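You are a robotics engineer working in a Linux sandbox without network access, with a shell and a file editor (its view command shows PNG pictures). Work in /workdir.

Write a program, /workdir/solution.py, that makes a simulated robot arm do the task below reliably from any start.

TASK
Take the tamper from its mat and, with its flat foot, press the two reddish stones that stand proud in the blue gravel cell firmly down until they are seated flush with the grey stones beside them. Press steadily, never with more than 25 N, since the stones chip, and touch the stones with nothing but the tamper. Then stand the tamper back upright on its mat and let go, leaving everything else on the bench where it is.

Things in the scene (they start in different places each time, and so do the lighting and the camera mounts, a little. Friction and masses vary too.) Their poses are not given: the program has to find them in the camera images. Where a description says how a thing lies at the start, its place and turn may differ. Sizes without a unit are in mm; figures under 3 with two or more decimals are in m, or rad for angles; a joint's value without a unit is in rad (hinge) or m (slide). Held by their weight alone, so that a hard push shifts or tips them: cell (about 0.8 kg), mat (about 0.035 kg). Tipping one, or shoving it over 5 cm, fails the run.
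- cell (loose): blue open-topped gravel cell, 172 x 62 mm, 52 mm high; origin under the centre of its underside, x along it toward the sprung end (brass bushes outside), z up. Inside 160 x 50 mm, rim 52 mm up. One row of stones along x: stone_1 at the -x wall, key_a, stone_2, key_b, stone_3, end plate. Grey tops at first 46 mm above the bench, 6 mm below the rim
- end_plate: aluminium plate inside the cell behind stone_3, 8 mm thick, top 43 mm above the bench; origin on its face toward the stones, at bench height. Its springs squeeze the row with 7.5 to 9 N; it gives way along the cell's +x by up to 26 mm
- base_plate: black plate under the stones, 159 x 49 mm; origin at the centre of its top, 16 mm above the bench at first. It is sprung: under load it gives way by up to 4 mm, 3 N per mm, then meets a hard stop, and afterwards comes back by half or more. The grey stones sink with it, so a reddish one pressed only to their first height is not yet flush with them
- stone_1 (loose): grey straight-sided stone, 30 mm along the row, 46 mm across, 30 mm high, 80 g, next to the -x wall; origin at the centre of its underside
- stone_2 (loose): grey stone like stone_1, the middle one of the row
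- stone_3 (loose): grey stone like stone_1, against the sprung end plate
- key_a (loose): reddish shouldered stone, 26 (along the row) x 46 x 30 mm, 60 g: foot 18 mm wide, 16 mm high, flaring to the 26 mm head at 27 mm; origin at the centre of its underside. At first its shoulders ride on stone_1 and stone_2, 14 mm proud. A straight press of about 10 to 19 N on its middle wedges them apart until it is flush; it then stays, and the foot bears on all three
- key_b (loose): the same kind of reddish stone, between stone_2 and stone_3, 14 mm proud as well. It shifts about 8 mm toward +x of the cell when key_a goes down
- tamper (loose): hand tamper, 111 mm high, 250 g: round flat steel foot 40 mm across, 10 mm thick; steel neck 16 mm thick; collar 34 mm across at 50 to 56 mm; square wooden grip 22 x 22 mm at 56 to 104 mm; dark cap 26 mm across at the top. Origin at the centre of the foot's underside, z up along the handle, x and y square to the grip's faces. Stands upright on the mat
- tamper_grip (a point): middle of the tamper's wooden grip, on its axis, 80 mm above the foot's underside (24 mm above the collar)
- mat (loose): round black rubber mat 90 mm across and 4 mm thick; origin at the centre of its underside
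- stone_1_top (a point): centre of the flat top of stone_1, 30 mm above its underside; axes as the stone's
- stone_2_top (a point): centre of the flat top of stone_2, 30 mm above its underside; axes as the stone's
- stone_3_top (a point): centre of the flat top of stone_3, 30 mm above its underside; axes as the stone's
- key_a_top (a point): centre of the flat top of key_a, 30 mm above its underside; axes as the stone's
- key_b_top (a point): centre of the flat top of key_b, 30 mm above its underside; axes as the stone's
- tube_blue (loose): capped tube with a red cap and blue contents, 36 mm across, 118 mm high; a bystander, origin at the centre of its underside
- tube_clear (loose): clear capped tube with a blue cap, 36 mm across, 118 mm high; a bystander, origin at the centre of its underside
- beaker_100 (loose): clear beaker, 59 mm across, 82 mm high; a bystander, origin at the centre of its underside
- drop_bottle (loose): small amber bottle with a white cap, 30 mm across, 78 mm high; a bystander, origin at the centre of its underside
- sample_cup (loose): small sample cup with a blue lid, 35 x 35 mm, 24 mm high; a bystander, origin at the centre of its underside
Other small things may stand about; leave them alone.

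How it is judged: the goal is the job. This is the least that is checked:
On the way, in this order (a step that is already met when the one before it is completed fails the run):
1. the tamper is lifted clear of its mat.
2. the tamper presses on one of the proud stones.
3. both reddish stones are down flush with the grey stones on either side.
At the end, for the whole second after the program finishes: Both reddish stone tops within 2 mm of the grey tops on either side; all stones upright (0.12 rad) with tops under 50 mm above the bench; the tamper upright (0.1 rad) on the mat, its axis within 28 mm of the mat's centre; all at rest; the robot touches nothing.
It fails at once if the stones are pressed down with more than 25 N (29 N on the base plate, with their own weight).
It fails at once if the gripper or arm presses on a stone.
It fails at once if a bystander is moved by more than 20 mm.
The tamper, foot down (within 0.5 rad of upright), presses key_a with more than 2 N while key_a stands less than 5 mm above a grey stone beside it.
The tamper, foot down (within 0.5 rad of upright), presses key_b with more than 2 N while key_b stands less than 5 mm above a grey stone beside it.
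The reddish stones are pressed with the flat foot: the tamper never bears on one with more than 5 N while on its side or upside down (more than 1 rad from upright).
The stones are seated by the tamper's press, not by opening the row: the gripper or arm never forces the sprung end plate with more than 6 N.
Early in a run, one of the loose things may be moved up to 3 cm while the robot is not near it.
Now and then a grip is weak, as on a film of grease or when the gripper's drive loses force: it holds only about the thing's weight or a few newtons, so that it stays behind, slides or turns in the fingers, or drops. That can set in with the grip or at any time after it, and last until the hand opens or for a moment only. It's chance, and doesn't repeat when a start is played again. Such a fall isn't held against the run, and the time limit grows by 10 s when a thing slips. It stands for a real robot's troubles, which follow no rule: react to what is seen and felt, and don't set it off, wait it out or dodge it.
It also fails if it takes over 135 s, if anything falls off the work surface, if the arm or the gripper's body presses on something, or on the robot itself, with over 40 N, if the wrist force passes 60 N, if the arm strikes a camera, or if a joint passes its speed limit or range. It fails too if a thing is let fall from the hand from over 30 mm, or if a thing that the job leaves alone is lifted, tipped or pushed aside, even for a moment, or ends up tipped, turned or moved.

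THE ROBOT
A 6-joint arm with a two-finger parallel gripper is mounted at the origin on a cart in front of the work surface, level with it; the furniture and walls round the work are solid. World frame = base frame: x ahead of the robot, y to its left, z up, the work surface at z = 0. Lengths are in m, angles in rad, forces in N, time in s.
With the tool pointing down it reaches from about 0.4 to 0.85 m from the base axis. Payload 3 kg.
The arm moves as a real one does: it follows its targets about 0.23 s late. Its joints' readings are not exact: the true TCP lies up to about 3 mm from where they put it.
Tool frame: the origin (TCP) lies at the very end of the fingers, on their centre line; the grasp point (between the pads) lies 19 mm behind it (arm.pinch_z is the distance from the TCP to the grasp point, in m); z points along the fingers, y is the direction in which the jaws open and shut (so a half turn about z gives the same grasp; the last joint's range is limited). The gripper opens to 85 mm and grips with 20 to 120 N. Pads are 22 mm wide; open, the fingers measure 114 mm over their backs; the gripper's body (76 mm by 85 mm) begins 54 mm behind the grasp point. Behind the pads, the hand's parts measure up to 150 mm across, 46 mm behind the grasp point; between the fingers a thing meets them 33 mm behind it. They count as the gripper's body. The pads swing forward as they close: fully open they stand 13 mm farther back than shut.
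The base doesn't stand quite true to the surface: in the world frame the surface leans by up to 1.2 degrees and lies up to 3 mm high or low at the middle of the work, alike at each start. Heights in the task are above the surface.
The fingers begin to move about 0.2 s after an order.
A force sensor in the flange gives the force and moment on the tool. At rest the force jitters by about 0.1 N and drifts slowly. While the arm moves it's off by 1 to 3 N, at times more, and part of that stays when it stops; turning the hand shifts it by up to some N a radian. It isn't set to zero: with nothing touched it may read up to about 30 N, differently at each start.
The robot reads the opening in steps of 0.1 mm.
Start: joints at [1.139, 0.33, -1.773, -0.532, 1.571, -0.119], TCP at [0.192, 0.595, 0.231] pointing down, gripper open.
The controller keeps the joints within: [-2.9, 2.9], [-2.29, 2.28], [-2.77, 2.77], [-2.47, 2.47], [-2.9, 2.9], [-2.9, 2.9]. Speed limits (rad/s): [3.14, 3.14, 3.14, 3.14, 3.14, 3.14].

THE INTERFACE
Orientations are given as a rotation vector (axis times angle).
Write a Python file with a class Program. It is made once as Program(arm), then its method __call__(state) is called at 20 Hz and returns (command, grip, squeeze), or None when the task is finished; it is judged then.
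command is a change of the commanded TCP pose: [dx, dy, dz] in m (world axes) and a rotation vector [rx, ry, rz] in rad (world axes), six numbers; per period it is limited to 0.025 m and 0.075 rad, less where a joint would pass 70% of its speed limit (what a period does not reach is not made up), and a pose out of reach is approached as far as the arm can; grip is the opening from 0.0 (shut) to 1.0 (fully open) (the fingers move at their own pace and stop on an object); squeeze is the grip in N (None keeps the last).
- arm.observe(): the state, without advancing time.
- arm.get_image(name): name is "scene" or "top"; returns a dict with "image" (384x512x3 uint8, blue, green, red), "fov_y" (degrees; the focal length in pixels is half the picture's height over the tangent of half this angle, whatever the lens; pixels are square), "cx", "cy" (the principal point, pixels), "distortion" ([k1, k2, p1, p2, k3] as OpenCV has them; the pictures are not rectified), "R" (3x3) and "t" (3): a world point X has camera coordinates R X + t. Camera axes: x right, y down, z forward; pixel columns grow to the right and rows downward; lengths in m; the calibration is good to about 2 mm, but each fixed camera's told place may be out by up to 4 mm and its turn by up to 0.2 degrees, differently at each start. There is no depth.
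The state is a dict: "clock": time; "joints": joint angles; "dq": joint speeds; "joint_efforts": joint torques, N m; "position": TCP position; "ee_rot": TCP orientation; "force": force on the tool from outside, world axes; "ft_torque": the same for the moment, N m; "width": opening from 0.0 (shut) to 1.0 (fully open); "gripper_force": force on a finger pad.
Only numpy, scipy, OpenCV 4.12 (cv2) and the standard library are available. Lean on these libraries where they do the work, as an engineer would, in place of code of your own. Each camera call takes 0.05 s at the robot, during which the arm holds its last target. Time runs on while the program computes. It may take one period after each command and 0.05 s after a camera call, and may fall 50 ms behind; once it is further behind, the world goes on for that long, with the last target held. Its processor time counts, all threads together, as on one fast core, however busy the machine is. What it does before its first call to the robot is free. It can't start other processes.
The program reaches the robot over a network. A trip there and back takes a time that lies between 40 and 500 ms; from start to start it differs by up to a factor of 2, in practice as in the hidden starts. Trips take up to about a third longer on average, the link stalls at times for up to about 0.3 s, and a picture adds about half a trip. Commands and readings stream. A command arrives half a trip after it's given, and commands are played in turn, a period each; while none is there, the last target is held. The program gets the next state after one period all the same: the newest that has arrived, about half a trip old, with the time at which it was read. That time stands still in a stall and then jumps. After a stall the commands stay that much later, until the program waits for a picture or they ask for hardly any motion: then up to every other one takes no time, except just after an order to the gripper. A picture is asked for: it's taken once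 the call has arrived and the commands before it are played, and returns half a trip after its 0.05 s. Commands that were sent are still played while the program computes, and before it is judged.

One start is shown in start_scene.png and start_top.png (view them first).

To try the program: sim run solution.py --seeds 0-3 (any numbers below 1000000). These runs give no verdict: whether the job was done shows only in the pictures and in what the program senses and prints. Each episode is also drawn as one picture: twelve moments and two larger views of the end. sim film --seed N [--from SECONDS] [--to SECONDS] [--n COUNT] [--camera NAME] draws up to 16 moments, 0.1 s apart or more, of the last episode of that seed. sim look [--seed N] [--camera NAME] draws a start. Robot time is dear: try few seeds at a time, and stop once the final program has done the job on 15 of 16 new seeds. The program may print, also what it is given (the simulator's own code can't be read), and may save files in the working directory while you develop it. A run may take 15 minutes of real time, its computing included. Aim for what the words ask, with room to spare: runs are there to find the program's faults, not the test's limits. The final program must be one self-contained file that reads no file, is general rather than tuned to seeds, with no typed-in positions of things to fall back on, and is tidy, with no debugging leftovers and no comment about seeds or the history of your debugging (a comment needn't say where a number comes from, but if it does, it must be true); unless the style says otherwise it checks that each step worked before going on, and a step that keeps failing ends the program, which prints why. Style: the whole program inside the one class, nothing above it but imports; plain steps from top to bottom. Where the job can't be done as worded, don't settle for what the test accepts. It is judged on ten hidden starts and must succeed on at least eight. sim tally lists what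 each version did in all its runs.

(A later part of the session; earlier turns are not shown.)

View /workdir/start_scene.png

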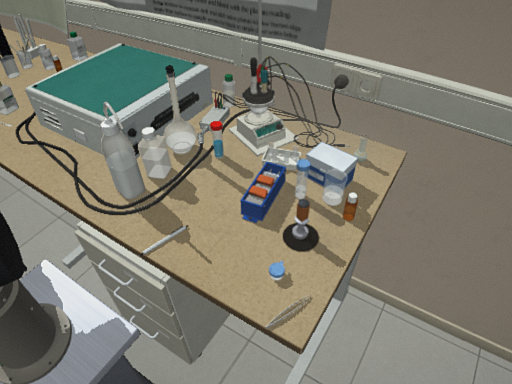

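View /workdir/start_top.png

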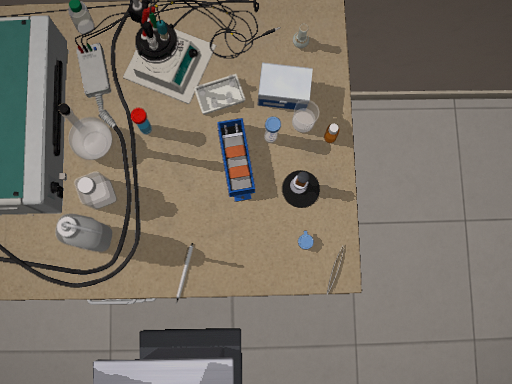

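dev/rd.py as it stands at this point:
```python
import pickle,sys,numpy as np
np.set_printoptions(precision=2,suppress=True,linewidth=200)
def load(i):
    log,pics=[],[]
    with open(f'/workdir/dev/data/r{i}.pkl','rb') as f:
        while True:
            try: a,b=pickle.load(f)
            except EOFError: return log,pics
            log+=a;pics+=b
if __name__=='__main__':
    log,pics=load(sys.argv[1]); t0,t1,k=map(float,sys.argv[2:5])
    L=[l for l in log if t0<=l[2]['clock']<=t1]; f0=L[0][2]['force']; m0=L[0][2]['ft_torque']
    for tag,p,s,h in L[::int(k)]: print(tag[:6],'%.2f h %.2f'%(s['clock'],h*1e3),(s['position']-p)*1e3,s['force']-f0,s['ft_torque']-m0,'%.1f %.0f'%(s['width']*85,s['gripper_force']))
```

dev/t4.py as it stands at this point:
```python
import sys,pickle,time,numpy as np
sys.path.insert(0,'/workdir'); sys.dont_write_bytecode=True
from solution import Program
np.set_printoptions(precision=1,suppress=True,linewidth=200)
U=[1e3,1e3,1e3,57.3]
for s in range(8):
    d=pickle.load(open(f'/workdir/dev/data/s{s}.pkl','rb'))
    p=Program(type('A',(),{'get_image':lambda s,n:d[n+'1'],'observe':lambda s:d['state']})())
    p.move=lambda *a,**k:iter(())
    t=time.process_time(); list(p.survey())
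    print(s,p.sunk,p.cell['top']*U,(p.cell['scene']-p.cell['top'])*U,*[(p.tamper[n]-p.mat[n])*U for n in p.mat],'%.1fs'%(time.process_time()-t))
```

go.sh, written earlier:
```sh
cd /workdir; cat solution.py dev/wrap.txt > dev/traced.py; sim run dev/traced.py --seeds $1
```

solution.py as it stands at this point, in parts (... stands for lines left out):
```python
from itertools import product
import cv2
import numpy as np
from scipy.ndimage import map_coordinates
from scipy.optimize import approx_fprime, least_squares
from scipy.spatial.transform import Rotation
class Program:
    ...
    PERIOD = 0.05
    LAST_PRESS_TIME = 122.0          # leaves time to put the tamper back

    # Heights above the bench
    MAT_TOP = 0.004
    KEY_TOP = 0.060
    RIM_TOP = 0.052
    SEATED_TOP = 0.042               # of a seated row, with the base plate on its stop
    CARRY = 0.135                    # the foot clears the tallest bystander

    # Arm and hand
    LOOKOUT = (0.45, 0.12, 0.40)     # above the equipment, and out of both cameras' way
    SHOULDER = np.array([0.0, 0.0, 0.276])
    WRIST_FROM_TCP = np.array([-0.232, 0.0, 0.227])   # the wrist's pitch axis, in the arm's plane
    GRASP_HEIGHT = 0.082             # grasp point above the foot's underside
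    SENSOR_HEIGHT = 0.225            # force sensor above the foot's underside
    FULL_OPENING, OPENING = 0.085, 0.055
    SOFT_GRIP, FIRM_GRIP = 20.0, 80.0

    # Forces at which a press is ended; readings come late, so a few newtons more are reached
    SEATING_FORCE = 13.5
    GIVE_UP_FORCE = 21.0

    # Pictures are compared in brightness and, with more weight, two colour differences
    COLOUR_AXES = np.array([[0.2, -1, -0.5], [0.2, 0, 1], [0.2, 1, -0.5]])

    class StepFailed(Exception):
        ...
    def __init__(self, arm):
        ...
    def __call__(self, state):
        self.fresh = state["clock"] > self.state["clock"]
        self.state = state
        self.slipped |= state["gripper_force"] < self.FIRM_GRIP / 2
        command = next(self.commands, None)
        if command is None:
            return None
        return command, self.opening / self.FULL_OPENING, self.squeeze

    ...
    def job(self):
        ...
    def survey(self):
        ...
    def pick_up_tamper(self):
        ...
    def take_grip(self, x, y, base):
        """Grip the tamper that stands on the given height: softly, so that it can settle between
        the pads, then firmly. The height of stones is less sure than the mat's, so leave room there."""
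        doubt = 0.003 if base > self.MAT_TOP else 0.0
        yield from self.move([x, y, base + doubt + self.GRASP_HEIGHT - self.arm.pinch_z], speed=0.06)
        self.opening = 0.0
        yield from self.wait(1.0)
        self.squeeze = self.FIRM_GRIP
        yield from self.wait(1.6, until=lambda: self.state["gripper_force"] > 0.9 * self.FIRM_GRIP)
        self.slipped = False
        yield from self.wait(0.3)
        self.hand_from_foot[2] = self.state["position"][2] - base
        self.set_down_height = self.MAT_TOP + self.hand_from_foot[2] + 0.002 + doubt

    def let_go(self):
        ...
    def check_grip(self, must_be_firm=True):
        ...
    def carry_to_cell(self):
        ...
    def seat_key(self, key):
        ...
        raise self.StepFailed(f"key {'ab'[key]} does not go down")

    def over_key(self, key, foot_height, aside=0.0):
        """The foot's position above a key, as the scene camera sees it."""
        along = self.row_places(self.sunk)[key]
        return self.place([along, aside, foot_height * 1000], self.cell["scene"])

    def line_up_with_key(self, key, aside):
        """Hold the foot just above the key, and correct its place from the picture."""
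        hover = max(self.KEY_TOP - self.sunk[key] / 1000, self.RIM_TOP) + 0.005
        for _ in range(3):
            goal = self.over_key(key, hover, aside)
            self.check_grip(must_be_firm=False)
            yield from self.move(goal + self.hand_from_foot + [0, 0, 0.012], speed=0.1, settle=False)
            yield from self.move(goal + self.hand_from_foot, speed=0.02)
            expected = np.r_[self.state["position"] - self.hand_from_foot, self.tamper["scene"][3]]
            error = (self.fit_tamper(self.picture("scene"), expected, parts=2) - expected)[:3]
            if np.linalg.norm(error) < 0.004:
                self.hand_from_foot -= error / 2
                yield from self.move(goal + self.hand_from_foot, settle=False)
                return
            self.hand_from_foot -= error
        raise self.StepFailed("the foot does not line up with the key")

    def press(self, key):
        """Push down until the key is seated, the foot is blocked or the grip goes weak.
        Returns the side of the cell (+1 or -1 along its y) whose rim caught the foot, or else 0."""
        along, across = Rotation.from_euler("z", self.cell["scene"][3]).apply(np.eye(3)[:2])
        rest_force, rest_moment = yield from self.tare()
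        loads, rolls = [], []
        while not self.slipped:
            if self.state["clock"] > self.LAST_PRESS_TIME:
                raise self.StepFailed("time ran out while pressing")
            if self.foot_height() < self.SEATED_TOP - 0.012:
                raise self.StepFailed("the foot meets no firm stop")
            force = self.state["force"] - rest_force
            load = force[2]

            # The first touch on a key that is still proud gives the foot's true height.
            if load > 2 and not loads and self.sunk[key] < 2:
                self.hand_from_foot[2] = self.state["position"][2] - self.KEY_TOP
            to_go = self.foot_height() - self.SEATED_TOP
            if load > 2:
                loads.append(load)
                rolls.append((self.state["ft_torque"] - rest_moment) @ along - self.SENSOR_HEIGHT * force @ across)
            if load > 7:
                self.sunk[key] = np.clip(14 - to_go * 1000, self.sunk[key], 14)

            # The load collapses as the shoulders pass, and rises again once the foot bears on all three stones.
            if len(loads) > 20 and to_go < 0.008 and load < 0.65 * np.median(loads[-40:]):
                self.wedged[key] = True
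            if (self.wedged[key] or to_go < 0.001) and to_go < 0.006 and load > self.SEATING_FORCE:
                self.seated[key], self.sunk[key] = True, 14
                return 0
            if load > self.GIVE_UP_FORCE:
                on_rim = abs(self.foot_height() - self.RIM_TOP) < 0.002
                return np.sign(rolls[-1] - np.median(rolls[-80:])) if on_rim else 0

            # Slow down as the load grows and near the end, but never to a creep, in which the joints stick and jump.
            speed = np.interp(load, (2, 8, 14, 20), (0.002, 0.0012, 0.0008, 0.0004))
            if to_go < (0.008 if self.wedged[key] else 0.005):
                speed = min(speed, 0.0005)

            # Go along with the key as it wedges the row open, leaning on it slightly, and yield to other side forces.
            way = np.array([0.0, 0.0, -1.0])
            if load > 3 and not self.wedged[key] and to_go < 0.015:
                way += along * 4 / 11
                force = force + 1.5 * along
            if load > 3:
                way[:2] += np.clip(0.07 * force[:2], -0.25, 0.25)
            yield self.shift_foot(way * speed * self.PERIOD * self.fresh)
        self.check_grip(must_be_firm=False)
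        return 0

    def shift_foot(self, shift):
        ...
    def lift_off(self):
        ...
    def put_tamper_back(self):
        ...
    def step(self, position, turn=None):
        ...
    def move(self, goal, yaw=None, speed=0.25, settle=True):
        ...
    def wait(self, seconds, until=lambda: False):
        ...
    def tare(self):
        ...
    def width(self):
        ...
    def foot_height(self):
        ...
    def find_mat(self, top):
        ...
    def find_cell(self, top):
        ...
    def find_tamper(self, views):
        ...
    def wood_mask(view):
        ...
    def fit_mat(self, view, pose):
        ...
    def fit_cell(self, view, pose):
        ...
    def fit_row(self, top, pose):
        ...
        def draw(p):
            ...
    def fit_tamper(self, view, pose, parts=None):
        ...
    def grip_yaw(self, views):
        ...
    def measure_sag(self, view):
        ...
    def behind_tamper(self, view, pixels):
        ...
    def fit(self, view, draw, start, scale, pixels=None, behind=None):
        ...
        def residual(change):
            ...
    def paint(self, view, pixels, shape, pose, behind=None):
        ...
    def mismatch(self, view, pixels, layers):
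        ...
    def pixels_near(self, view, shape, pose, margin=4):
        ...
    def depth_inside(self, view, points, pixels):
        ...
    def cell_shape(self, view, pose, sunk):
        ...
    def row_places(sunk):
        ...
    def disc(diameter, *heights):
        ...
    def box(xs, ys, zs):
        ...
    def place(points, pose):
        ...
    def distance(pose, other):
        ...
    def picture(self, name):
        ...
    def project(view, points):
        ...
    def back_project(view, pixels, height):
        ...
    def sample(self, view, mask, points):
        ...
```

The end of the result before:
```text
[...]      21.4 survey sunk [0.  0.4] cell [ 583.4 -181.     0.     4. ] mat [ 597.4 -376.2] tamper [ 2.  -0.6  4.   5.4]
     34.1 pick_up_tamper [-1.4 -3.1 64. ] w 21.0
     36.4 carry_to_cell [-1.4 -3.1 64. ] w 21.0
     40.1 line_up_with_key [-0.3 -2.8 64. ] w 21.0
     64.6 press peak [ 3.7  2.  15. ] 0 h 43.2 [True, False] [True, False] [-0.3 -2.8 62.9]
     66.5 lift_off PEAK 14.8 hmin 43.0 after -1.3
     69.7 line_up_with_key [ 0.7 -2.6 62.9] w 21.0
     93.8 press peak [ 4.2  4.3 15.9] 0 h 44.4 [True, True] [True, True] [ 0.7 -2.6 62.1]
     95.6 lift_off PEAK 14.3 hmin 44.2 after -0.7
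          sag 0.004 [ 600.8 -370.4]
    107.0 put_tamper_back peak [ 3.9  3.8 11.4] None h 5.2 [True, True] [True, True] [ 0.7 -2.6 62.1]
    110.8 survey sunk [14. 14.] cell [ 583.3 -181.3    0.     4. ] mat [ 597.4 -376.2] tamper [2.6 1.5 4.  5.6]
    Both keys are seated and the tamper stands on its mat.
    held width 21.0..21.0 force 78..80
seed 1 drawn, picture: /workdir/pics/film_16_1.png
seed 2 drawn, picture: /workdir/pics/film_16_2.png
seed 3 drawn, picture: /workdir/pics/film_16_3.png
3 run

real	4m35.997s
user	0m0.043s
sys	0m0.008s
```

```bash
cd /workdir/dev; python3 rd.py 190767 51.9 92.6 12; echo; python3 rd.py 177732 21.1 47.6 5 | tail -32; echo;  python3 rd.py 177732 52.1 75.6 5 | awk 'NR>8&&NR<20||NR>68'; echo; python3 rd.py 184941 69.9 94.3 5 | tail -25; python3 rd.py 184941 12.3 15.6 5
cat > fin.py <<'E'
import cv2,sys,numpy as np
from rd import load
sys.path.insert(0,'/workdir'); sys.dont_write_bytecode=True
from solution import Program
A=[]
for i in sys.argv[1:]:
    log,pics=load(i); v=[p[2] for p in pics if p[2]['name']=='scene'][-1]
    P=np.mean([l[2]['position'] for l in log if l[0]=='press'],0)*[1,1,0]+[0,0,.045]
    x,y=Program.project(v,P)[0].astype(int)
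    a=cv2.resize(v['image'][y-24:y+24,x-30:x+30],(480,384),interpolation=cv2.INTER_CUBIC); cv2.putText(a,i,(2,14),0,.5,(0,255,255))
    A.append(np.vstack([a,cv2.resize(v['image'][110:320,180:420],None,fx=2,fy=2)]))
while len(A)%4: A.append(A[0]*0)
cv2.imwrite('z.png',np.vstack([np.hstack(A[i:i+4]) for i in range(0,len(A),4)]))
E
python3 fin.py 190767 177732 184941
```

View /workdir/dev/z.png

```text
press 51.94 h 64.85 [-0.02  0.77  0.57] [0. 0. 0.] [0. 0. 0.] 21.0 78
press 52.54 h 64.84 [-0.07  0.78  1.66] [-0.   -0.13  0.29] [0.01 0.   0.  ] 21.0 78
press 53.14 h 63.62 [-0.03  1.07  1.63] [-0.48 -0.02  0.52] [ 0.   -0.    0.02] 21.0 78
press 53.74 h 62.40 [-0.08  1.09  1.62] [-1.01 -0.35  0.33] [-0.01  0.01  0.01] 21.0 78
press 54.34 h 61.13 [-0.22  0.77  1.55] [-0.63 -0.29  0.42] [-0.02  0.02  0.02] 21.0 78
press 54.94 h 60.23 [-0.03  0.17  1.85] [-0.07  0.2  -0.3 ] [0.01 0.01 0.01] 21.0 78
press 55.54 h 58.98 [-0.09  0.19  1.8 ] [-0.26  0.1   1.48] [-0.06 -0.02  0.02] 21.0 78
press 56.14 h 59.27 [0.2  0.12 1.9 ] [-1.99  0.04  9.54] [-0.09  0.4   0.03] 21.0 79
press 56.74 h 58.61 [0.35 0.09 1.83] [-2.29  0.38 12.25] [-0.02  0.54  0.01] 21.0 80
press 57.34 h 58.10 [0.39 0.11 1.86] [-1.25 -0.28 12.81] [-0.17  0.29  0.02] 21.0 80
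press 57.94 h 57.65 [0.41 0.13 1.91] [-1.6   0.74 14.3 ] [-0.03  0.36  0.04] 21.0 80
press 58.53 h 57.26 [0.5  0.1  1.97] [-1.55  0.89 14.86] [-0.07  0.3   0.03] 21.0 80
press 59.14 h 56.79 [0.31 0.09 1.94] [ 0.34 -0.59 15.18] [-0.27 -0.15  0.01] 21.0 80
press 59.74 h 56.42 [ 0.29 -0.02  2.02] [-0.83  0.54 13.36] [0.05 0.17 0.01] 21.0 80
press 60.34 h 55.92 [ 0.22 -0.13  1.96] [-0.58 -0.62 14.69] [ 0.01 -0.02  0.01] 21.0 80
press 60.94 h 55.47 [ 0.21 -0.25  1.96] [-0.17  0.09 15.45] [ 0.08 -0.13  0.02] 21.0 80
press 61.54 h 55.07 [ 0.26 -0.41  2.01] [-1.36 -0.02 15.89] [ 0.2   0.05 -0.  ] 21.0 80
press 62.14 h 54.65 [ 0.24 -0.52  2.  ] [-1.1   0.17 17.07] [0.21 0.04 0.  ] 21.0 80
press 62.74 h 54.28 [ 0.26 -0.62  2.04] [-0.37  0.29 15.05] [0.25 0.09 0.  ] 21.0 80
press 63.34 h 53.84 [ 0.2  -0.7   2.03] [ 0.4   0.01 15.61] [0.18 0.04 0.02] 21.0 80
press 63.94 h 53.48 [ 0.25 -0.81  2.09] [-0.98  1.12 15.88] [0.45 0.36 0.01] 21.0 80
press 64.54 h 52.98 [ 0.13 -0.91  2.01] [ 0.26 -0.26 17.56] [ 0.16 -0.07 -0.  ] 21.0 80
press 65.14 h 52.63 [ 0.23 -1.04  2.05] [-1.19  1.8  15.48] [ 0.52  0.32 -0.  ] 21.0 80
press 65.74 h 52.21 [ 0.15 -1.19  2.03] [-0.16  1.13 16.47] [0.26 0.02 0.02] 21.0 80
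press 66.34 h 51.79 [ 0.08 -1.3   2.  ] [ 0.21  0.47 16.99] [ 0.24 -0.17 -0.02] 21.0 80
press 66.94 h 51.42 [ 0.08 -1.45  2.04] [ 0.09  0.82 15.82] [ 0.29 -0.17 -0.01] 21.0 80
press 67.54 h 51.05 [ 0.08 -1.61  2.06] [ 0.03  0.63 16.42] [ 0.34 -0.19 -0.  ] 21.0 80
press 68.14 h 50.70 [ 0.14 -1.79  2.13] [-0.42  2.03 16.49] [0.55 0.08 0.01] 21.0 80
press 68.74 h 50.31 [ 0.11 -1.95  2.13] [-0.51  1.94 15.91] [0.61 0.1  0.  ] 21.0 80
press 69.34 h 49.92 [ 0.09 -2.1   2.12] [-0.37  1.31 17.3 ] [ 0.6  -0.    0.01] 21.0 80
press 69.94 h 49.58 [ 0.11 -2.24  2.15] [-1.46  2.09 17.38] [0.76 0.18 0.01] 21.0 80
press 70.54 h 49.21 [ 0.07 -2.39  2.15] [-0.37  1.88 16.07] [ 0.66  0.01 -0.01] 21.0 80
press 71.14 h 48.85 [ 0.05 -2.55  2.19] [-0.79  2.23 16.54] [ 0.78  0.11 -0.  ] 21.0 80
press 71.74 h 48.46 [ 0.01 -2.72  2.21] [ 0.11  2.58 16.3 ] [ 0.8   0.03 -0.  ] 21.0 80
press 72.34 h 48.09 [-0.   -2.91  2.21] [-0.16  2.37 16.06] [ 0.73 -0.02  0.01] 21.0 80
press 72.94 h 47.72 [-0.01 -3.05  2.19] [-0.44  2.78 17.71] [ 0.84  0.03 -0.  ] 21.0 80
press 73.54 h 47.40 [-0.01 -3.2   2.21] [-1.01  3.59 17.73] [0.98 0.15 0.  ] 21.0 80
press 74.14 h 47.10 [-0.01 -3.35  2.21] [-1.03  4.71 19.04] [1.22 0.27 0.  ] 21.0 81
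press 74.74 h 46.87 [ 0.01 -3.47  2.26] [-2.72  5.56 20.29] [ 1.54  0.61 -0.01] 21.0 81
lift_o 75.34 h 45.70 [ -4.11  -2.25 -14.14] [2.38 0.06 5.53] [ 0.11 -0.74  0.  ] 21.0 79
lift_o 75.94 h 58.66 [  3.48  -0.76 -21.34] [ 0.83 -1.14  0.08] [-0.02 -0.05 -0.  ] 21.0 78
lift_o 76.54 h 79.83 [-0.09  0.42 -0.17] [ 0.41 -0.67 -0.33] [-0.01  0.02  0.  ] 21.0 78
line_u 77.14 h 80.53 [ 0.98  1.97 14.12] [ 0.05 -0.67 -0.39] [ 0.01  0.01 -0.  ] 21.0 78
line_u 77.74 h 68.07 [ 1.03  1.95 11.07] [-0.35 -1.67 -0.72] [-0.01  0.02  0.  ] 21.0 78
line_u 78.91 h 57.59 [-0.1   0.01  0.59] [-0.15 -0.37  0.19] [-0.02  0.02  0.01] 21.0 78
press 79.51 h 57.58 [-0.18 -0.14  0.78] [-0.16 -0.09  0.49] [-0.01  0.    0.  ] 21.0 78
press 80.11 h 57.56 [-0.22 -0.12  1.96] [-0.29  0.04  0.73] [-0.01  0.    0.01] 21.0 78
press 80.71 h 55.96 [-0.37 -0.08  1.56] [-0.52  0.24 -0.37] [-0.01  0.02  0.02] 21.0 78
press 81.31 h 55.08 [-0.02  0.11  1.88] [-0.28 -0.81  0.46] [-0.02  0.01 -0.  ] 21.0 78
press 81.91 h 53.78 [-0.11  0.13  1.78] [-0.75  0.09  0.27] [-0.    0.01  0.02] 21.0 78
press 82.51 h 52.48 [-0.2   0.16  1.68] [-0.18 -0.12 -0.2 ] [-0.01  0.    0.  ] 21.0 78
press 83.11 h 51.31 [-0.17  0.15  1.71] [0.55 0.29 0.17] [-0.01 -0.02  0.03] 21.0 78
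press 83.71 h 50.24 [-0.04  0.12  1.84] [-0.61  0.01 -0.43] [-0.    0.02  0.03] 21.0 78
press 84.31 h 48.93 [-0.15  0.14  1.73] [-0.38 -0.02  0.04] [ 0.01 -0.    0.  ] 21.0 78
press 84.91 h 47.61 [-0.26  0.18  1.61] [-0.66 -0.11  0.13] [0.01 0.04 0.01] 21.0 78
press 85.51 h 46.68 [0.   0.09 1.5 ] [-0.21 -0.38  0.42] [-0.03 -0.03 -0.  ] 21.0 78
press 86.11 h 46.00 [0.04 0.03 1.12] [-1.25 -0.37  7.  ] [-0.03  0.1   0.01] 21.0 79
press 86.71 h 45.70 [-0.02  0.22  1.12] [-1.98 -1.26  9.35] [-0.34  0.22 -0.01] 21.0 79
press 87.31 h 45.54 [0.08 0.23 1.27] [-4.37 -1.5  12.41] [-0.27  0.76 -0.03] 21.0 80
press 87.91 h 45.26 [0.11 0.21 1.29] [-5.16 -1.19 13.14] [-0.2   0.96 -0.03] 21.0 80
press 88.51 h 45.01 [0.13 0.15 1.33] [-5.42 -0.91 14.02] [-0.15  1.11 -0.03] 21.0 80
press 89.11 h 44.75 [0.13 0.1  1.37] [-6.14 -0.33 14.62] [-0.1   1.24 -0.02] 21.0 80
press 89.71 h 44.48 [0.14 0.04 1.4 ] [-6.19 -0.29 15.8 ] [-0.04  1.33 -0.01] 21.0 80
press 90.31 h 44.21 [ 0.14 -0.02  1.44] [-6.84  0.02 15.83] [-0.    1.44  0.  ] 21.0 80
press 90.91 h 43.96 [ 0.15 -0.08  1.49] [-7.04  0.3  16.62] [ 0.06  1.57 -0.01] 21.0 80
press 91.51 h 43.70 [ 0.15 -0.16  1.53] [-7.41  0.52 17.4 ] [ 0.11  1.69 -0.  ] 21.0 80
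press 92.11 h 43.63 [ 0.24 -0.25  1.72] [-9.38  1.63 21.36] [0.3  2.21 0.02] 21.0 81

press 39.85 h 48.20 [0.47 0.   1.85] [-2.49  0.58 14.91] [0.26 0.64 0.  ] 21.0 80
press 40.10 h 48.03 [ 0.48 -0.    1.87] [-2.93  0.83 15.05] [0.32 0.66 0.03] 21.0 80
press 40.35 h 47.85 [ 0.48 -0.    1.87] [-2.63  0.1  15.32] [0.28 0.64 0.  ] 21.0 80
press 40.60 h 47.66 [ 0.48 -0.01  1.87] [-2.62  0.66 14.59] [0.26 0.62 0.01] 21.0 80
press 40.85 h 47.50 [ 0.5  -0.02  1.89] [-3.1   1.05 15.29] [0.31 0.69 0.01] 21.0 80
press 41.10 h 47.31 [ 0.5  -0.02  1.88] [-3.    0.54 15.15] [0.26 0.63 0.01] 21.0 80
press 41.35 h 47.12 [ 0.5  -0.04  1.88] [-2.34  0.6  14.68] [0.24 0.61 0.02] 21.0 80
press 41.60 h 46.96 [ 0.51 -0.05  1.88] [-2.23  0.95 14.67] [0.27 0.6  0.02] 21.0 80
press 41.85 h 46.79 [ 0.53 -0.06  1.83] [-2.47  0.54 14.98] [0.28 0.62 0.02] 21.0 80
press 42.10 h 46.62 [ 0.56 -0.07  1.79] [-3.05  1.18 14.95] [0.28 0.63 0.02] 21.0 80
press 42.35 h 46.46 [ 0.55 -0.08  1.76] [-2.82  0.72 15.7 ] [ 0.28  0.64 -0.  ] 21.0 80
press 42.60 h 46.35 [ 0.56 -0.08  1.77] [-2.46  0.88 15.77] [0.3  0.69 0.02] 21.0 80
press 42.85 h 46.09 [ 0.5  -0.07  1.64] [ 1.01 -1.58  5.79] [-0.23 -0.22  0.03] 21.0 79
press 43.10 h 45.78 [ 0.39 -0.02  1.45] [ 2.93 -2.54  8.94] [-0.49 -0.78  0.01] 21.0 79
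press 43.35 h 45.31 [0.19 0.08 1.1 ] [ 1.56 -1.75  3.76] [-0.2  -0.41  0.01] 21.0 78
press 43.60 h 45.09 [0.1  0.12 1.01] [ 1.92 -0.91  4.19] [-0.21 -0.44  0.02] 21.0 78
press 43.85 h 45.02 [0.16 0.11 1.06] [-0.27  0.7   2.76] [0.18 0.06 0.02] 21.0 78
press 44.10 h 44.92 [0.19 0.08 1.09] [-0.35  0.71  3.62] [0.24 0.19 0.02] 21.0 78
press 44.35 h 44.82 [0.22 0.07 1.11] [-0.54  0.79  3.75] [0.28 0.24 0.02] 21.0 78
press 44.60 h 44.70 [0.23 0.05 1.12] [-0.74  0.87  3.86] [ 0.27  0.24 -0.  ] 21.0 78
press 44.85 h 44.62 [0.27 0.04 1.16] [-1.13  0.88  4.8 ] [0.23 0.23 0.  ] 21.0 79
press 45.10 h 44.54 [0.3  0.02 1.21] [-1.29  1.03  6.15] [0.24 0.28 0.  ] 21.0 79
press 45.35 h 44.37 [0.25 0.02 1.16] [-0.38 -0.35  7.14] [-0.07  0.01  0.02] 21.0 79
press 45.60 h 44.25 [0.29 0.02 1.16] [-0.8   0.28  5.44] [0.2  0.24 0.01] 21.0 79
press 45.85 h 44.13 [0.29 0.01 1.18] [-0.45 -0.06  6.68] [0.08 0.15 0.02] 21.0 79
press 46.10 h 43.99 [0.27 0.08 1.15] [ 0.33 -1.72  7.46] [-0.35 -0.05  0.04] 21.0 79
press 46.35 h 43.86 [0.29 0.1  1.15] [-0.14 -0.42  4.92] [-0.05  0.13  0.02] 21.0 79
press 46.60 h 43.76 [0.33 0.15 1.18] [-0.04 -1.58  6.03] [-0.37  0.11  0.02] 21.0 79
press 46.85 h 43.59 [0.09 0.22 1.13] [ 2.36 -2.23  6.72] [-0.57 -0.53 -0.  ] 21.0 79
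press 47.10 h 43.59 [0.05 0.24 1.25] [ 2.54 -2.38  6.75] [-0.61 -0.56  0.01] 21.0 79
lift_o 47.35 h 43.33 [-2.32  1.18 -6.44] [ 0.67 -1.34 15.08] [-0.21 -0.16  0.01] 21.0 80
lift_o 47.60 h 43.23 [ -3.4    1.61 -13.07] [ 0.81 -1.82 16.79] [-0.34 -0.2  -0.  ] 21.0 80

press 54.12 h 62.37 [-0.09  0.47  1.8 ] [-0.47 -0.46 -0.55] [ 0.03 -0.03 -0.02] 21.0 78
press 54.37 h 61.88 [-0.09  0.47  1.81] [-0.44 -0.73 -0.59] [ 0.01  0.   -0.01] 21.0 78
press 54.62 h 61.38 [-0.08  0.47  1.81] [-0.07 -0.94 -0.24] [ 0.02  0.01 -0.02] 21.0 78
press 54.87 h 60.90 [-0.07  0.46  1.83] [-0.62 -0.85 -0.29] [ 0.01 -0.   -0.01] 21.0 78
press 55.12 h 60.39 [-0.07  0.46  1.82] [-0.61 -0.74 -0.16] [ 0.04 -0.02 -0.01] 21.0 78
press 55.37 h 59.91 [-0.06  0.45  1.84] [-0.65 -0.65 -0.24] [ 0.01 -0.01 -0.01] 21.0 78
press 55.62 h 59.40 [-0.06  0.46  1.83] [-0.39 -0.65 -0.15] [0.02 0.   0.  ] 21.0 78
press 55.87 h 59.96 [0.01 0.44 1.92] [-1.04 -0.14  3.14] [ 0.16  0.23 -0.01] 21.0 79
press 56.12 h 59.78 [0.43 0.29 2.16] [-2.36  0.46  5.51] [ 0.27  0.42 -0.03] 21.0 79
press 56.37 h 59.44 [0.61 0.23 2.16] [-2.83  0.66  7.28] [ 0.34  0.58 -0.01] 21.0 79
press 56.62 h 59.11 [0.72 0.2  2.12] [-3.4   1.18  9.45] [ 0.41  0.74 -0.  ] 21.0 80
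press 69.12 h 49.25 [0.97 0.4  2.3 ] [-1.99 -0.1  14.34] [ 0.25  0.56 -0.03] 21.0 80
press 69.37 h 49.06 [0.99 0.41 2.3 ] [-2.18 -0.4  14.3 ] [ 0.2   0.53 -0.03] 21.0 80
press 69.62 h 48.89 [1.02 0.41 2.32] [-3.2   0.21 15.  ] [ 0.33  0.66 -0.01] 21.0 80
press 69.87 h 48.68 [1.01 0.42 2.29] [-2.8  -0.03 14.78] [ 0.27  0.63 -0.  ] 21.0 80
press 70.12 h 48.44 [0.95 0.45 2.23] [-1.78 -0.89 15.41] [-0.01  0.27 -0.02] 21.0 80
press 70.37 h 48.31 [1.03 0.44 2.28] [-2.82  0.39 14.97] [ 0.27  0.58 -0.  ] 21.0 80
press 70.62 h 48.16 [1.05 0.44 2.31] [-2.65  0.28 15.32] [ 0.31  0.65 -0.02] 21.0 80
press 70.87 h 47.90 [0.94 0.46 2.22] [-0.83 -1.1  16.49] [-0.05  0.22 -0.02] 21.0 80
press 71.12 h 47.80 [1.05 0.45 2.29] [-2.81  0.18 15.37] [0.3  0.68 0.  ] 21.0 80
press 71.37 h 47.55 [0.96 0.48 2.22] [-1.4  -0.77 16.48] [-0.02  0.28 -0.02] 21.0 80
press 71.62 h 47.46 [1.05 0.46 2.31] [-2.86  0.9  15.31] [ 0.34  0.69 -0.01] 21.0 80
press 71.87 h 47.26 [1.05 0.45 2.29] [-2.77  0.52 15.29] [ 0.29  0.62 -0.02] 21.0 80
press 72.12 h 47.04 [1.   0.47 2.23] [-1.62 -0.22 16.25] [ 0.03  0.33 -0.  ] 21.0 80
press 72.37 h 46.92 [1.07 0.45 2.24] [-2.82  1.26 16.22] [ 0.32  0.67 -0.01] 21.0 80
press 72.62 h 46.76 [1.09 0.44 2.2 ] [-2.56  1.33 15.25] [0.22 0.56 0.  ] 21.0 80
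press 72.87 h 46.08 [0.86 0.52 1.65] [ 1.9  -1.31  5.96] [-0.33 -0.69 -0.02] 21.0 79
press 73.12 h 45.84 [0.77 0.57 1.53] [ 2.06 -1.61  6.31] [-0.31 -0.72 -0.02] 21.0 79
press 73.37 h 45.69 [0.72 0.59 1.51] [ 2.79 -1.6   8.59] [-0.4  -0.87 -0.01] 21.0 79
press 73.62 h 45.49 [0.65 0.62 1.44] [ 2.68 -2.07  9.19] [-0.43 -0.95 -0.01] 21.0 79
press 73.87 h 45.46 [0.68 0.62 1.53] [ 1.58 -0.75  8.64] [-0.12 -0.67 -0.01] 21.0 79
press 74.12 h 45.40 [0.76 0.59 1.6 ] [ 0.49 -0.01 12.21] [ 0.03 -0.36 -0.01] 21.0 80
press 74.37 h 45.29 [0.78 0.58 1.61] [ 0.35  0.5  12.16] [ 0.07 -0.28 -0.02] 21.0 80
press 74.62 h 45.17 [0.8  0.57 1.61] [-0.28  0.58 12.86] [ 0.1  -0.23 -0.02] 21.0 80
press 74.87 h 45.06 [0.81 0.57 1.63] [-0.12  0.79 12.84] [ 0.12 -0.18 -0.02] 21.0 80
lift_o 75.12 h 44.95 [ 0.34  0.75 -0.04] [-0.4   0.87 13.55] [ 0.16 -0.16 -0.01] 21.0 80
lift_o 75.37 h 44.85 [-2.05  1.68 -8.48] [-1.02  0.88 13.8 ] [ 0.18 -0.14 -0.01] 21.0 80

press 88.17 h 48.60 [ 0.49 -2.16  2.83] [-0.32  2.31 14.71] [ 0.32 -0.06  0.  ] 21.0 80
press 88.42 h 48.43 [ 0.47 -2.21  2.85] [-0.25  1.79 14.07] [ 0.3  -0.07  0.  ] 21.0 80
press 88.67 h 48.25 [ 0.46 -2.27  2.85] [-0.46  2.05 14.85] [ 0.33 -0.04  0.01] 21.0 80
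press 88.92 h 48.07 [ 0.46 -2.32  2.86] [-0.64  1.68 14.96] [ 0.36 -0.    0.  ] 21.0 80
press 89.17 h 47.88 [ 0.43 -2.38  2.86] [-0.08  1.81 14.18] [ 0.35 -0.04  0.02] 21.0 80
press 89.42 h 47.69 [ 0.41 -2.43  2.87] [-0.59  1.47 14.11] [ 0.3  -0.05 -0.02] 21.0 80
press 89.67 h 47.52 [ 0.42 -2.48  2.89] [-0.5   1.57 15.13] [ 0.35 -0.02  0.  ] 21.0 80
press 89.92 h 47.33 [ 0.41 -2.54  2.88] [ 0.06  2.17 15.14] [ 0.35 -0.04  0.02] 21.0 80
press 90.17 h 47.11 [ 0.37 -2.6   2.85] [ 0.04  1.77 14.32] [ 0.31 -0.1   0.02] 21.0 80
press 90.42 h 46.94 [ 0.37 -2.64  2.85] [-0.77  2.04 15.1 ] [ 0.31 -0.06  0.02] 21.0 80
press 90.67 h 45.98 [ 0.11 -2.57  2.02] [0.86 0.16 4.01] [-0.13 -0.44  0.01] 21.0 79
press 90.92 h 45.67 [ 0.31 -1.44  1.83] [-0.53 -2.06  4.97] [-0.61  0.09  0.01] 21.0 79
press 91.17 h 45.46 [ 0.52 -0.58  1.75] [-1.73 -2.42  7.01] [-0.78  0.2  -0.03] 21.0 79
press 91.42 h 45.41 [ 0.56 -0.48  1.82] [-1.99 -3.36  9.62] [-0.93  0.23 -0.01] 21.0 79
press 91.67 h 45.32 [ 0.55 -0.44  1.85] [-1.32 -3.84 10.63] [-0.94  0.16 -0.  ] 21.0 79
press 91.92 h 45.19 [ 0.53 -0.4   1.85] [-0.99 -3.67 10.8 ] [-0.98  0.04  0.02] 21.0 79
press 92.17 h 45.06 [ 0.51 -0.35  1.84] [-0.86 -4.14 11.43] [-1.04 -0.05  0.03] 21.0 79
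press 92.42 h 44.93 [ 0.49 -0.31  1.84] [ 0.13 -3.89 11.7 ] [-1.1  -0.17  0.01] 21.0 80
press 92.67 h 44.79 [ 0.45 -0.27  1.83] [ 0.82 -4.1  11.84] [-1.16 -0.27  0.02] 21.0 80
press 92.92 h 44.76 [ 0.58 -0.28  1.92] [-1.5  -2.71 11.94] [-0.75  0.19  0.03] 21.0 80
press 93.17 h 44.66 [ 0.61 -0.25  1.95] [-1.74 -2.94 12.37] [-0.73  0.25  0.  ] 21.0 80
press 93.42 h 44.55 [ 0.63 -0.24  1.96] [-2.1  -2.55 12.88] [-0.72  0.3  -0.  ] 21.0 80
press 93.67 h 44.44 [ 0.66 -0.21  1.97] [-2.15 -2.59 12.52] [-0.68  0.33  0.02] 21.0 80
lift_o 93.87 h 44.37 [-0.78  0.41 -3.9 ] [-2.03 -2.72 13.02] [-0.68  0.34  0.02] 21.0 80
lift_o 94.17 h 44.25 [ -3.08   1.39 -13.81] [-2.58 -2.5  13.65] [-0.69  0.36  0.  ] 21.0 80
pick_u 12.31 h 108.01 [ 0.09  0.28 40.71] [0. 0. 0.] [0. 0. 0.] 55.0 0
pick_u 12.56 h 86.55 [ 0.08  0.29 19.25] [ 1.25  0.17 -0.1 ] [-0.   -0.01  0.02] 55.0 0
pick_u 12.81 h 72.18 [0.02 0.34 4.88] [0.02 0.39 0.77] [0.01 0.01 0.01] 55.0 0
pick_u 13.06 h 68.43 [0.06 0.3  1.13] [ 0.28  0.32 -0.73] [0.   0.03 0.02] 55.0 0
pick_u 13.31 h 67.98 [0.06 0.3  0.68] [ 0.14  0.47 -0.32] [ 0.01  0.01 -0.  ] 55.0 0
pick_u 13.56 h 67.90 [0.04 0.32 0.6 ] [ 0.21  0.4  -0.8 ] [ 0.01  0.01 -0.  ] 55.0 0
pick_u 13.81 h 67.88 [0.04 0.32 0.58] [ 0.15  0.19 -0.44] [0.02 0.01 0.01] 46.8 0
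pick_u 14.06 h 67.91 [0.05 0.31 0.61] [ 0.3  -0.02  1.23] [-0.05 -0.06 -0.02] 21.8 23
pick_u 14.31 h 67.90 [0.04 0.31 0.6 ] [0.51 0.52 0.43] [-0.1   0.    0.01] 21.5 28
pick_u 14.56 h 67.90 [0.05 0.31 0.6 ] [0.44 0.53 0.41] [-0.03  0.01  0.01] 21.5 34
pick_u 14.81 h 67.91 [0.05 0.32 0.61] [0.03 0.46 1.33] [-0.04  0.03 -0.  ] 21.5 34
pick_u 15.06 h 67.90 [0.05 0.31 0.6 ] [0.05 0.57 1.46] [-0.03  0.03  0.01] 21.5 34
pick_u 15.31 h 67.91 [0.05 0.32 0.61] [0.05 0.64 1.09] [-0.02  0.02  0.01] 21.5 34
pick_u 15.56 h 67.90 [0.05 0.31 0.6 ] [0.31 0.59 1.36] [-0.04  0.02  0.  ] 21.5 34
```

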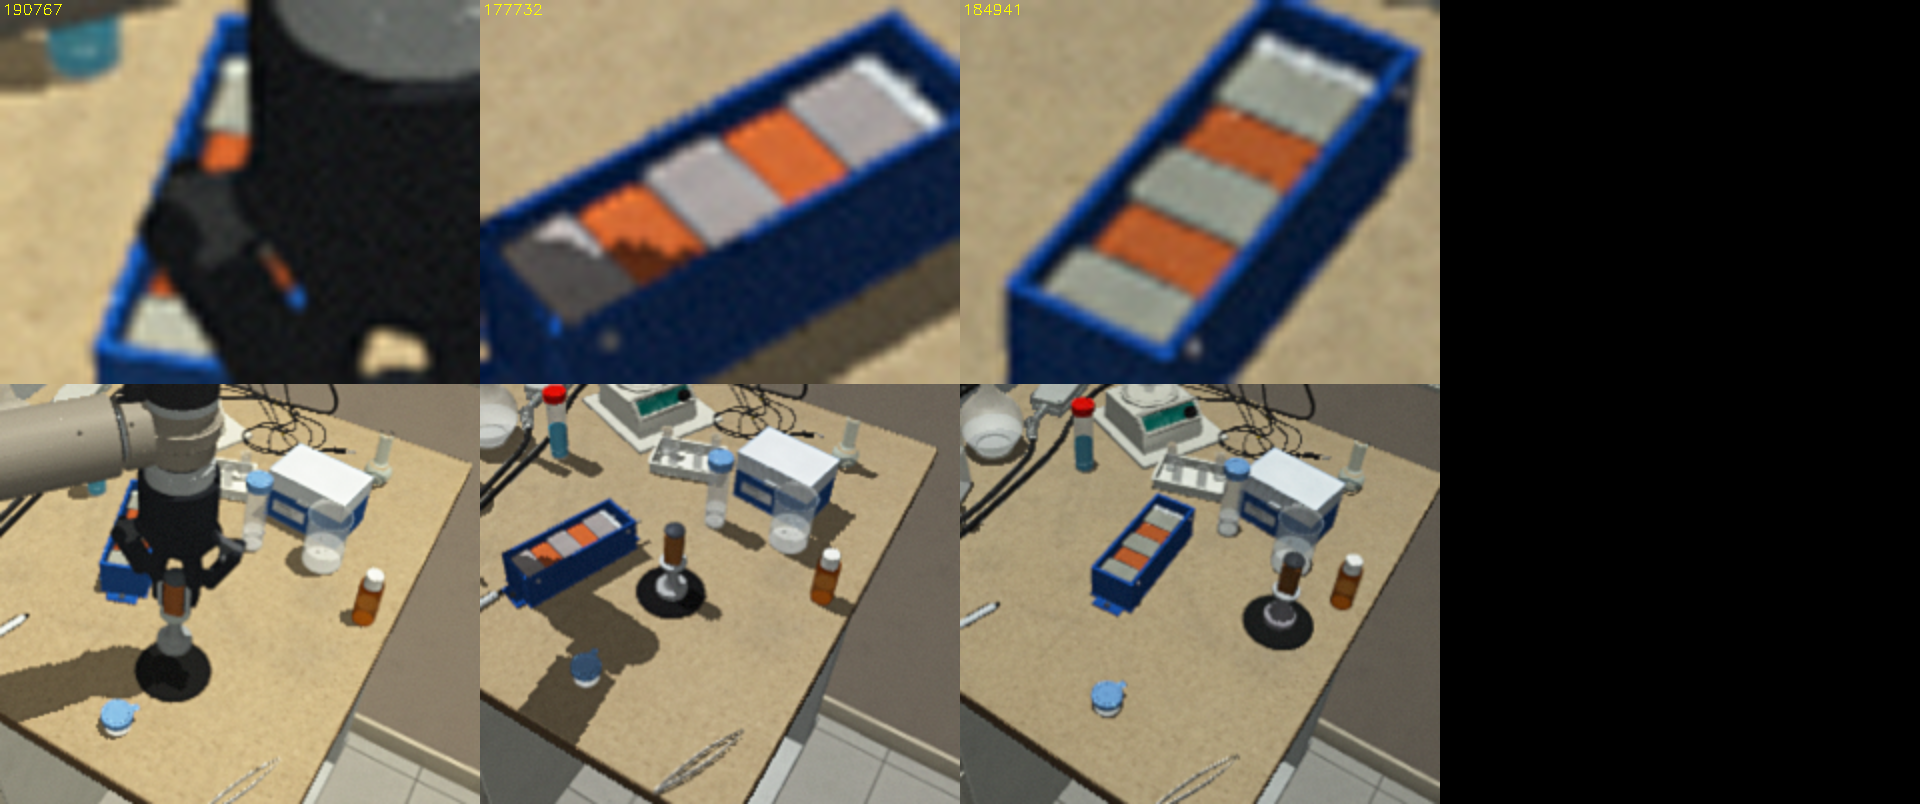

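```bash
cd /workdir; cat > dev/ed.py <<'E'
s=open('/workdir/solution.py').read()
def rep(a,b):
    global s
    assert s.count(a)==1,a
    s=s.replace(a,b)
def between(a,b,new):
    global s
    i=s.index(a); j=s.index(b,i); s=s[:i]+new+s[j:]
def save(): open('/workdir/solution.py','w').write(s)
E
cd dev; python3 - <<'E'
from ed import *
rep("122.0 ","120.0 ")
rep("SEATING_FORCE = 13.5","SEATING_FORCE = 15.0")
rep("< self.FIRM_GRIP / 2","< 0.8 * self.FIRM_GRIP")
between("        self.opening = 0.0\n","        self.hand_from_foot[2] = self.state",'''        for attempt in range(3):
            if attempt:
                print("The grip is weak; gripping again.")
                yield from self.let_go()
            self.opening = 0.0
            yield from self.wait(1.0)
            self.squeeze = self.FIRM_GRIP
            yield from self.wait(1.6, until=lambda: self.state["gripper_force"] > 0.9 * self.FIRM_GRIP)
            self.slipped = False
            yield from self.wait(0.3)
            if not self.slipped:
                break
''')
between("    def line_up_with_key","    def press(",'''    def line_up_with_key(self, key, aside):
        """Look at the foot from close by the key, then bring it just above the key's middle. That last
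        move turns the base the way it will turn in the press, as a joint sticks when it reverses slowly."""
        hover = max(self.KEY_TOP - self.sunk[key] / 1000, self.RIM_TOP) + 0.005
        goal = self.over_key(key, hover, aside)
        bearing = np.arctan2(goal[1], goal[0])
        lead = np.copysign(6, np.sin(self.cell["scene"][3] - bearing))
        close_by = self.place([0, -lead, 3], np.r_[goal, bearing])
        for _ in range(3):
            self.check_grip(must_be_firm=False)
            yield from self.move(close_by + self.hand_from_foot + [0, 0, 0.010], speed=0.1, settle=False)
            yield from self.move(close_by + self.hand_from_foot, speed=0.02)
            expected = np.r_[self.state["position"] - self.hand_from_foot, self.tamper["scene"][3]]
            error = (self.fit_tamper(self.picture("scene"), expected, parts=2) - expected)[:3]
            if np.linalg.norm(error) < 0.004:
                self.hand_from_foot -= error / 2
                yield from self.move(goal + self.hand_from_foot, speed=0.015)
                return
            self.hand_from_foot -= error
        raise self.StepFailed("the foot does not line up with the key")

''')
rep("        loads, rolls = [], []\n","        loads, rolls, sunk_before = [], [], self.sunk[key]\n")
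rep('''            if load > 7:
                self.sunk[key] = np.clip(14 - to_go * 1000, self.sunk[key], 14)
''','''            if load > 7:
                unloaded_top = self.foot_height() + self.REBOUND
                self.sunk[key] = np.clip((self.KEY_TOP - unloaded_top) * 1000, self.sunk[key], 14)
''')
rep("    CARRY = 0.135 ","    REBOUND = 0.002                  # of the base plate when the load is taken off\n    CARRY = 0.135 ")
between("            if len(loads) > 20 and","                self.seated[key], self.sunk",'''            collapsed = len(loads) > 20 and to_go < 0.008 and load < 0.65 * np.median(loads[-40:])
            self.wedged[key] |= bool(collapsed or to_go < 0.002)
            firm_again = load > self.GIVE_UP_FORCE and self.sunk[key] < sunk_before + 0.5
            if to_go < 0.006 and (firm_again or self.wedged[key] and load > self.SEATING_FORCE):
''')
save()
E
cd ..; OMP_NUM_THREADS=1 python3 dev/t4.py | tail -1 && time bash dev/go.sh 1,4,5,6
```

```text
7 [0.  0.4] [ 548.7 -156.7    0.   347.6] [-4.3 -0.8  0.   0.4] [-6.8  1.6  4.  39.9] [-6.3  1.7  4.  39.9] 2.0s
seed 1: ran (97.14 s, 1.96 s of it while the program computed)
  peaks (forces smoothed over 0.04 s; joint_speed as a share of its limit): {'wrist_N': 16.91, 'joint_speed': 0.4}
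  printed:
    id 190767
      3.2 survey sunk [0.  0.7] cell [ 583.4 -114.6    0.    20.6] mat [ 437.9 -260.2] tamper [-2.9  0.3  4.  15.6]
     14.8 pick_up_tamper [-2.  -2.  63.8] w 21.0
     16.7 carry_to_cell [-2.  -2.  63.8] w 21.0
     20.9 line_up_with_key [-0.9 -1.3 63.8] w 21.0
     46.8 press peak [ 3.7  2.4 18.1] 0 h 43.1 [True, False] [True, False] [-0.9 -1.3 65.7]
     48.5 lift_off PEAK 17.1 hmin 42.9 after 0.0
     52.2 line_up_with_key [-1.5 -1.8 65.7] w 21.0
     77.4 press peak [ 3.4  3.1 16.7] 0 h 44.4 [True, True] [True, True] [-1.5 -1.8 64.5]
     79.1 lift_off PEAK 15.5 hmin 44.3 after -0.9
          sag 0.004 [ 442.2 -264. ]
     90.1 put_tamper_back peak [ 8.3  5.8 17.4] None h 4.0 [True, True] [True, True] [-1.5 -1.8 64.5]
     93.5 survey sunk [14. 14.] cell [ 583.4 -114.5    0.    20.6] mat [ 437.9 -260.3] tamper [-0.7  0.7  4.  15.5]
    Both keys are seated and the tamper stands on its mat.
    held width 21.0..21.0 force 78..80
seed 4: ran (101.23 s, 1.74 s of it while the program computed)
  peaks (forces smoothed over 0.04 s; joint_speed as a share of its limit): {'wrist_N': 12.72, 'joint_speed': 0.3}
  printed:
    id 186479
      3.3 survey sunk [0.  0.4] cell [605.7 -64.8   0.  340.7] mat [ 591.3 -372.4] tamper [-5.3  0.6  4.  31.8]
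     15.4 pick_up_tamper [-3.1 -2.9 63.8] w 21.0
     18.3 carry_to_cell [-3.1 -2.9 63.8] w 21.0
     24.9 line_up_with_key [ 2.2 -3.4 63.8] w 21.0
     49.5 press peak [ 4.1  2.1 15.1] 0 h 43.5 [True, False] [True, False] [ 2.2 -3.4 63.2]
     51.3 lift_off PEAK 16.0 hmin 43.3 after -0.5
     55.4 line_up_with_key [ 2.3 -3.8 63.2] w 21.0
     80.7 press peak [ 4.8  2.7 16.2] 0 h 44.5 [True, True] [True, True] [ 2.3 -3.8 62.2]
     82.4 lift_off PEAK 15.4 hmin 44.3 after -0.2
          sag 0.0 [ 596.2 -372.3]
     93.9 put_tamper_back peak [ 6.9  4.8 13.9] None h 5.8 [True, True] [True, True] [ 2.3 -3.8 62.2]
     97.8 survey sunk [14. 14.] cell [605.7 -64.7   0.  340.7] mat [ 591.4 -372.5] tamper [ 1.3 -1.4  4.  31.4]
    Both keys are seated and the tamper stands on its mat.
    held width 21.0..21.0 force 78..80
seed 5: ran (103.02 s, 2.34 s of it while the program computed)
  peaks (forces smoothed over 0.04 s; joint_speed as a share of its limit): {'wrist_N': 21.46, 'joint_speed': 0.41}
  printed:
    id 186423
      3.4 survey sunk [0.  0.2] cell [576.7 -70.5   0.  350.3] mat [ 420.7 -259.6] tamper [-8.7  3.5  4.   1.6]
     16.9 pick_up_tamper [-0.5 -2.  63.8] w 21.0
     19.3 carry_to_cell [-0.5 -2.  63.8] w 21.0
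     24.3 line_up_with_key [ 0.9 -1.7 63.8] w 21.0
     50.1 press peak [ 3.4  1.8 17.3] 0 h 43.4 [True, False] [True, False] [ 0.9 -1.7 65.7]
     52.0 lift_off PEAK 17.4 hmin 43.2 after -0.3
     56.6 line_up_with_key [ 1.4 -1.8 65.7] w 21.0
     81.8 press peak [ 3.8  2.1 17.2] 0 h 44.8 [True, True] [True, True] [ 1.4 -1.8 64.7]
     83.6 lift_off PEAK 15.8 hmin 44.5 after -0.5
          sag 0.0 [ 424.4 -258.7]
     95.5 put_tamper_back peak [ 9.3  7.6 21.8] None h 2.6 [True, True] [True, True] [ 1.4 -1.8 64.7]
     99.0 survey sunk [14. 14.] cell [576.5 -70.4   0.  350.3] mat [ 420.7 -259.6] tamper [3.8 1.4 4.  3.6]
    Both keys are seated and the tamper stands on its mat.
    held width 21.0..21.0 force 79..81
seed 6: ran (106.71 s, 2.2 s of it while the program computed)
  peaks (forces smoothed over 0.04 s; joint_speed as a share of its limit): {'wrist_N': 14.18, 'joint_speed': 0.3}
  printed:
    id 213732
      3.3 survey sunk [0. 1.] cell [565.8 -41.6   0.  354.6] mat [ 576.7 -389.5] tamper [-1.8  1.9  4.  -5.5]
     16.4 pick_up_tamper [-3.2 -4.8 63.8] w 20.9
     19.6 carry_to_cell [-3.2 -4.8 63.8] w 20.9
     24.1 line_up_with_key [-1.5 -5.6 63.8] w 20.9
     53.4 press peak [ 5.2  2.6 17.5] 0 h 43.0 [True, False] [True, False] [-1.5 -5.6 62.6]
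     55.2 lift_off PEAK 17.2 hmin 42.8 after -1.1
     59.5 line_up_with_key [-0.1 -5.5 62.6] w 20.9
     85.1 press peak [ 4.7  1.7 17.4] 0 h 44.4 [True, True] [True, True] [-0.1 -5.5 61.8]
     86.9 lift_off PEAK 15.6 hmin 44.2 after -0.3
          sag 0.002 [ 579.4 -385.6]
     99.1 put_tamper_back peak [ 3.8  5.5 14.5] None h 5.3 [True, True] [True, True] [-0.1 -5.5 61.8]
    103.0 survey sunk [14. 14.] cell [565.9 -41.6   0.  354.6] mat [ 576.7 -389.5] tamper [ 0.7 -0.9  4.  -5.8]
    Both keys are seated and the tamper stands on its mat.
    held width 20.9..20.9 force 78..80
seed 1 drawn, picture: /workdir/pics/film_20_1.png
seed 4 drawn, picture: /workdir/pics/film_20_4.png
seed 5 drawn, picture: /workdir/pics/film_20_5.png
seed 6 drawn, picture: /workdir/pics/film_20_6.png
4 run

real	3m45.789s
user	0m0.036s
sys	0m0.031s
```

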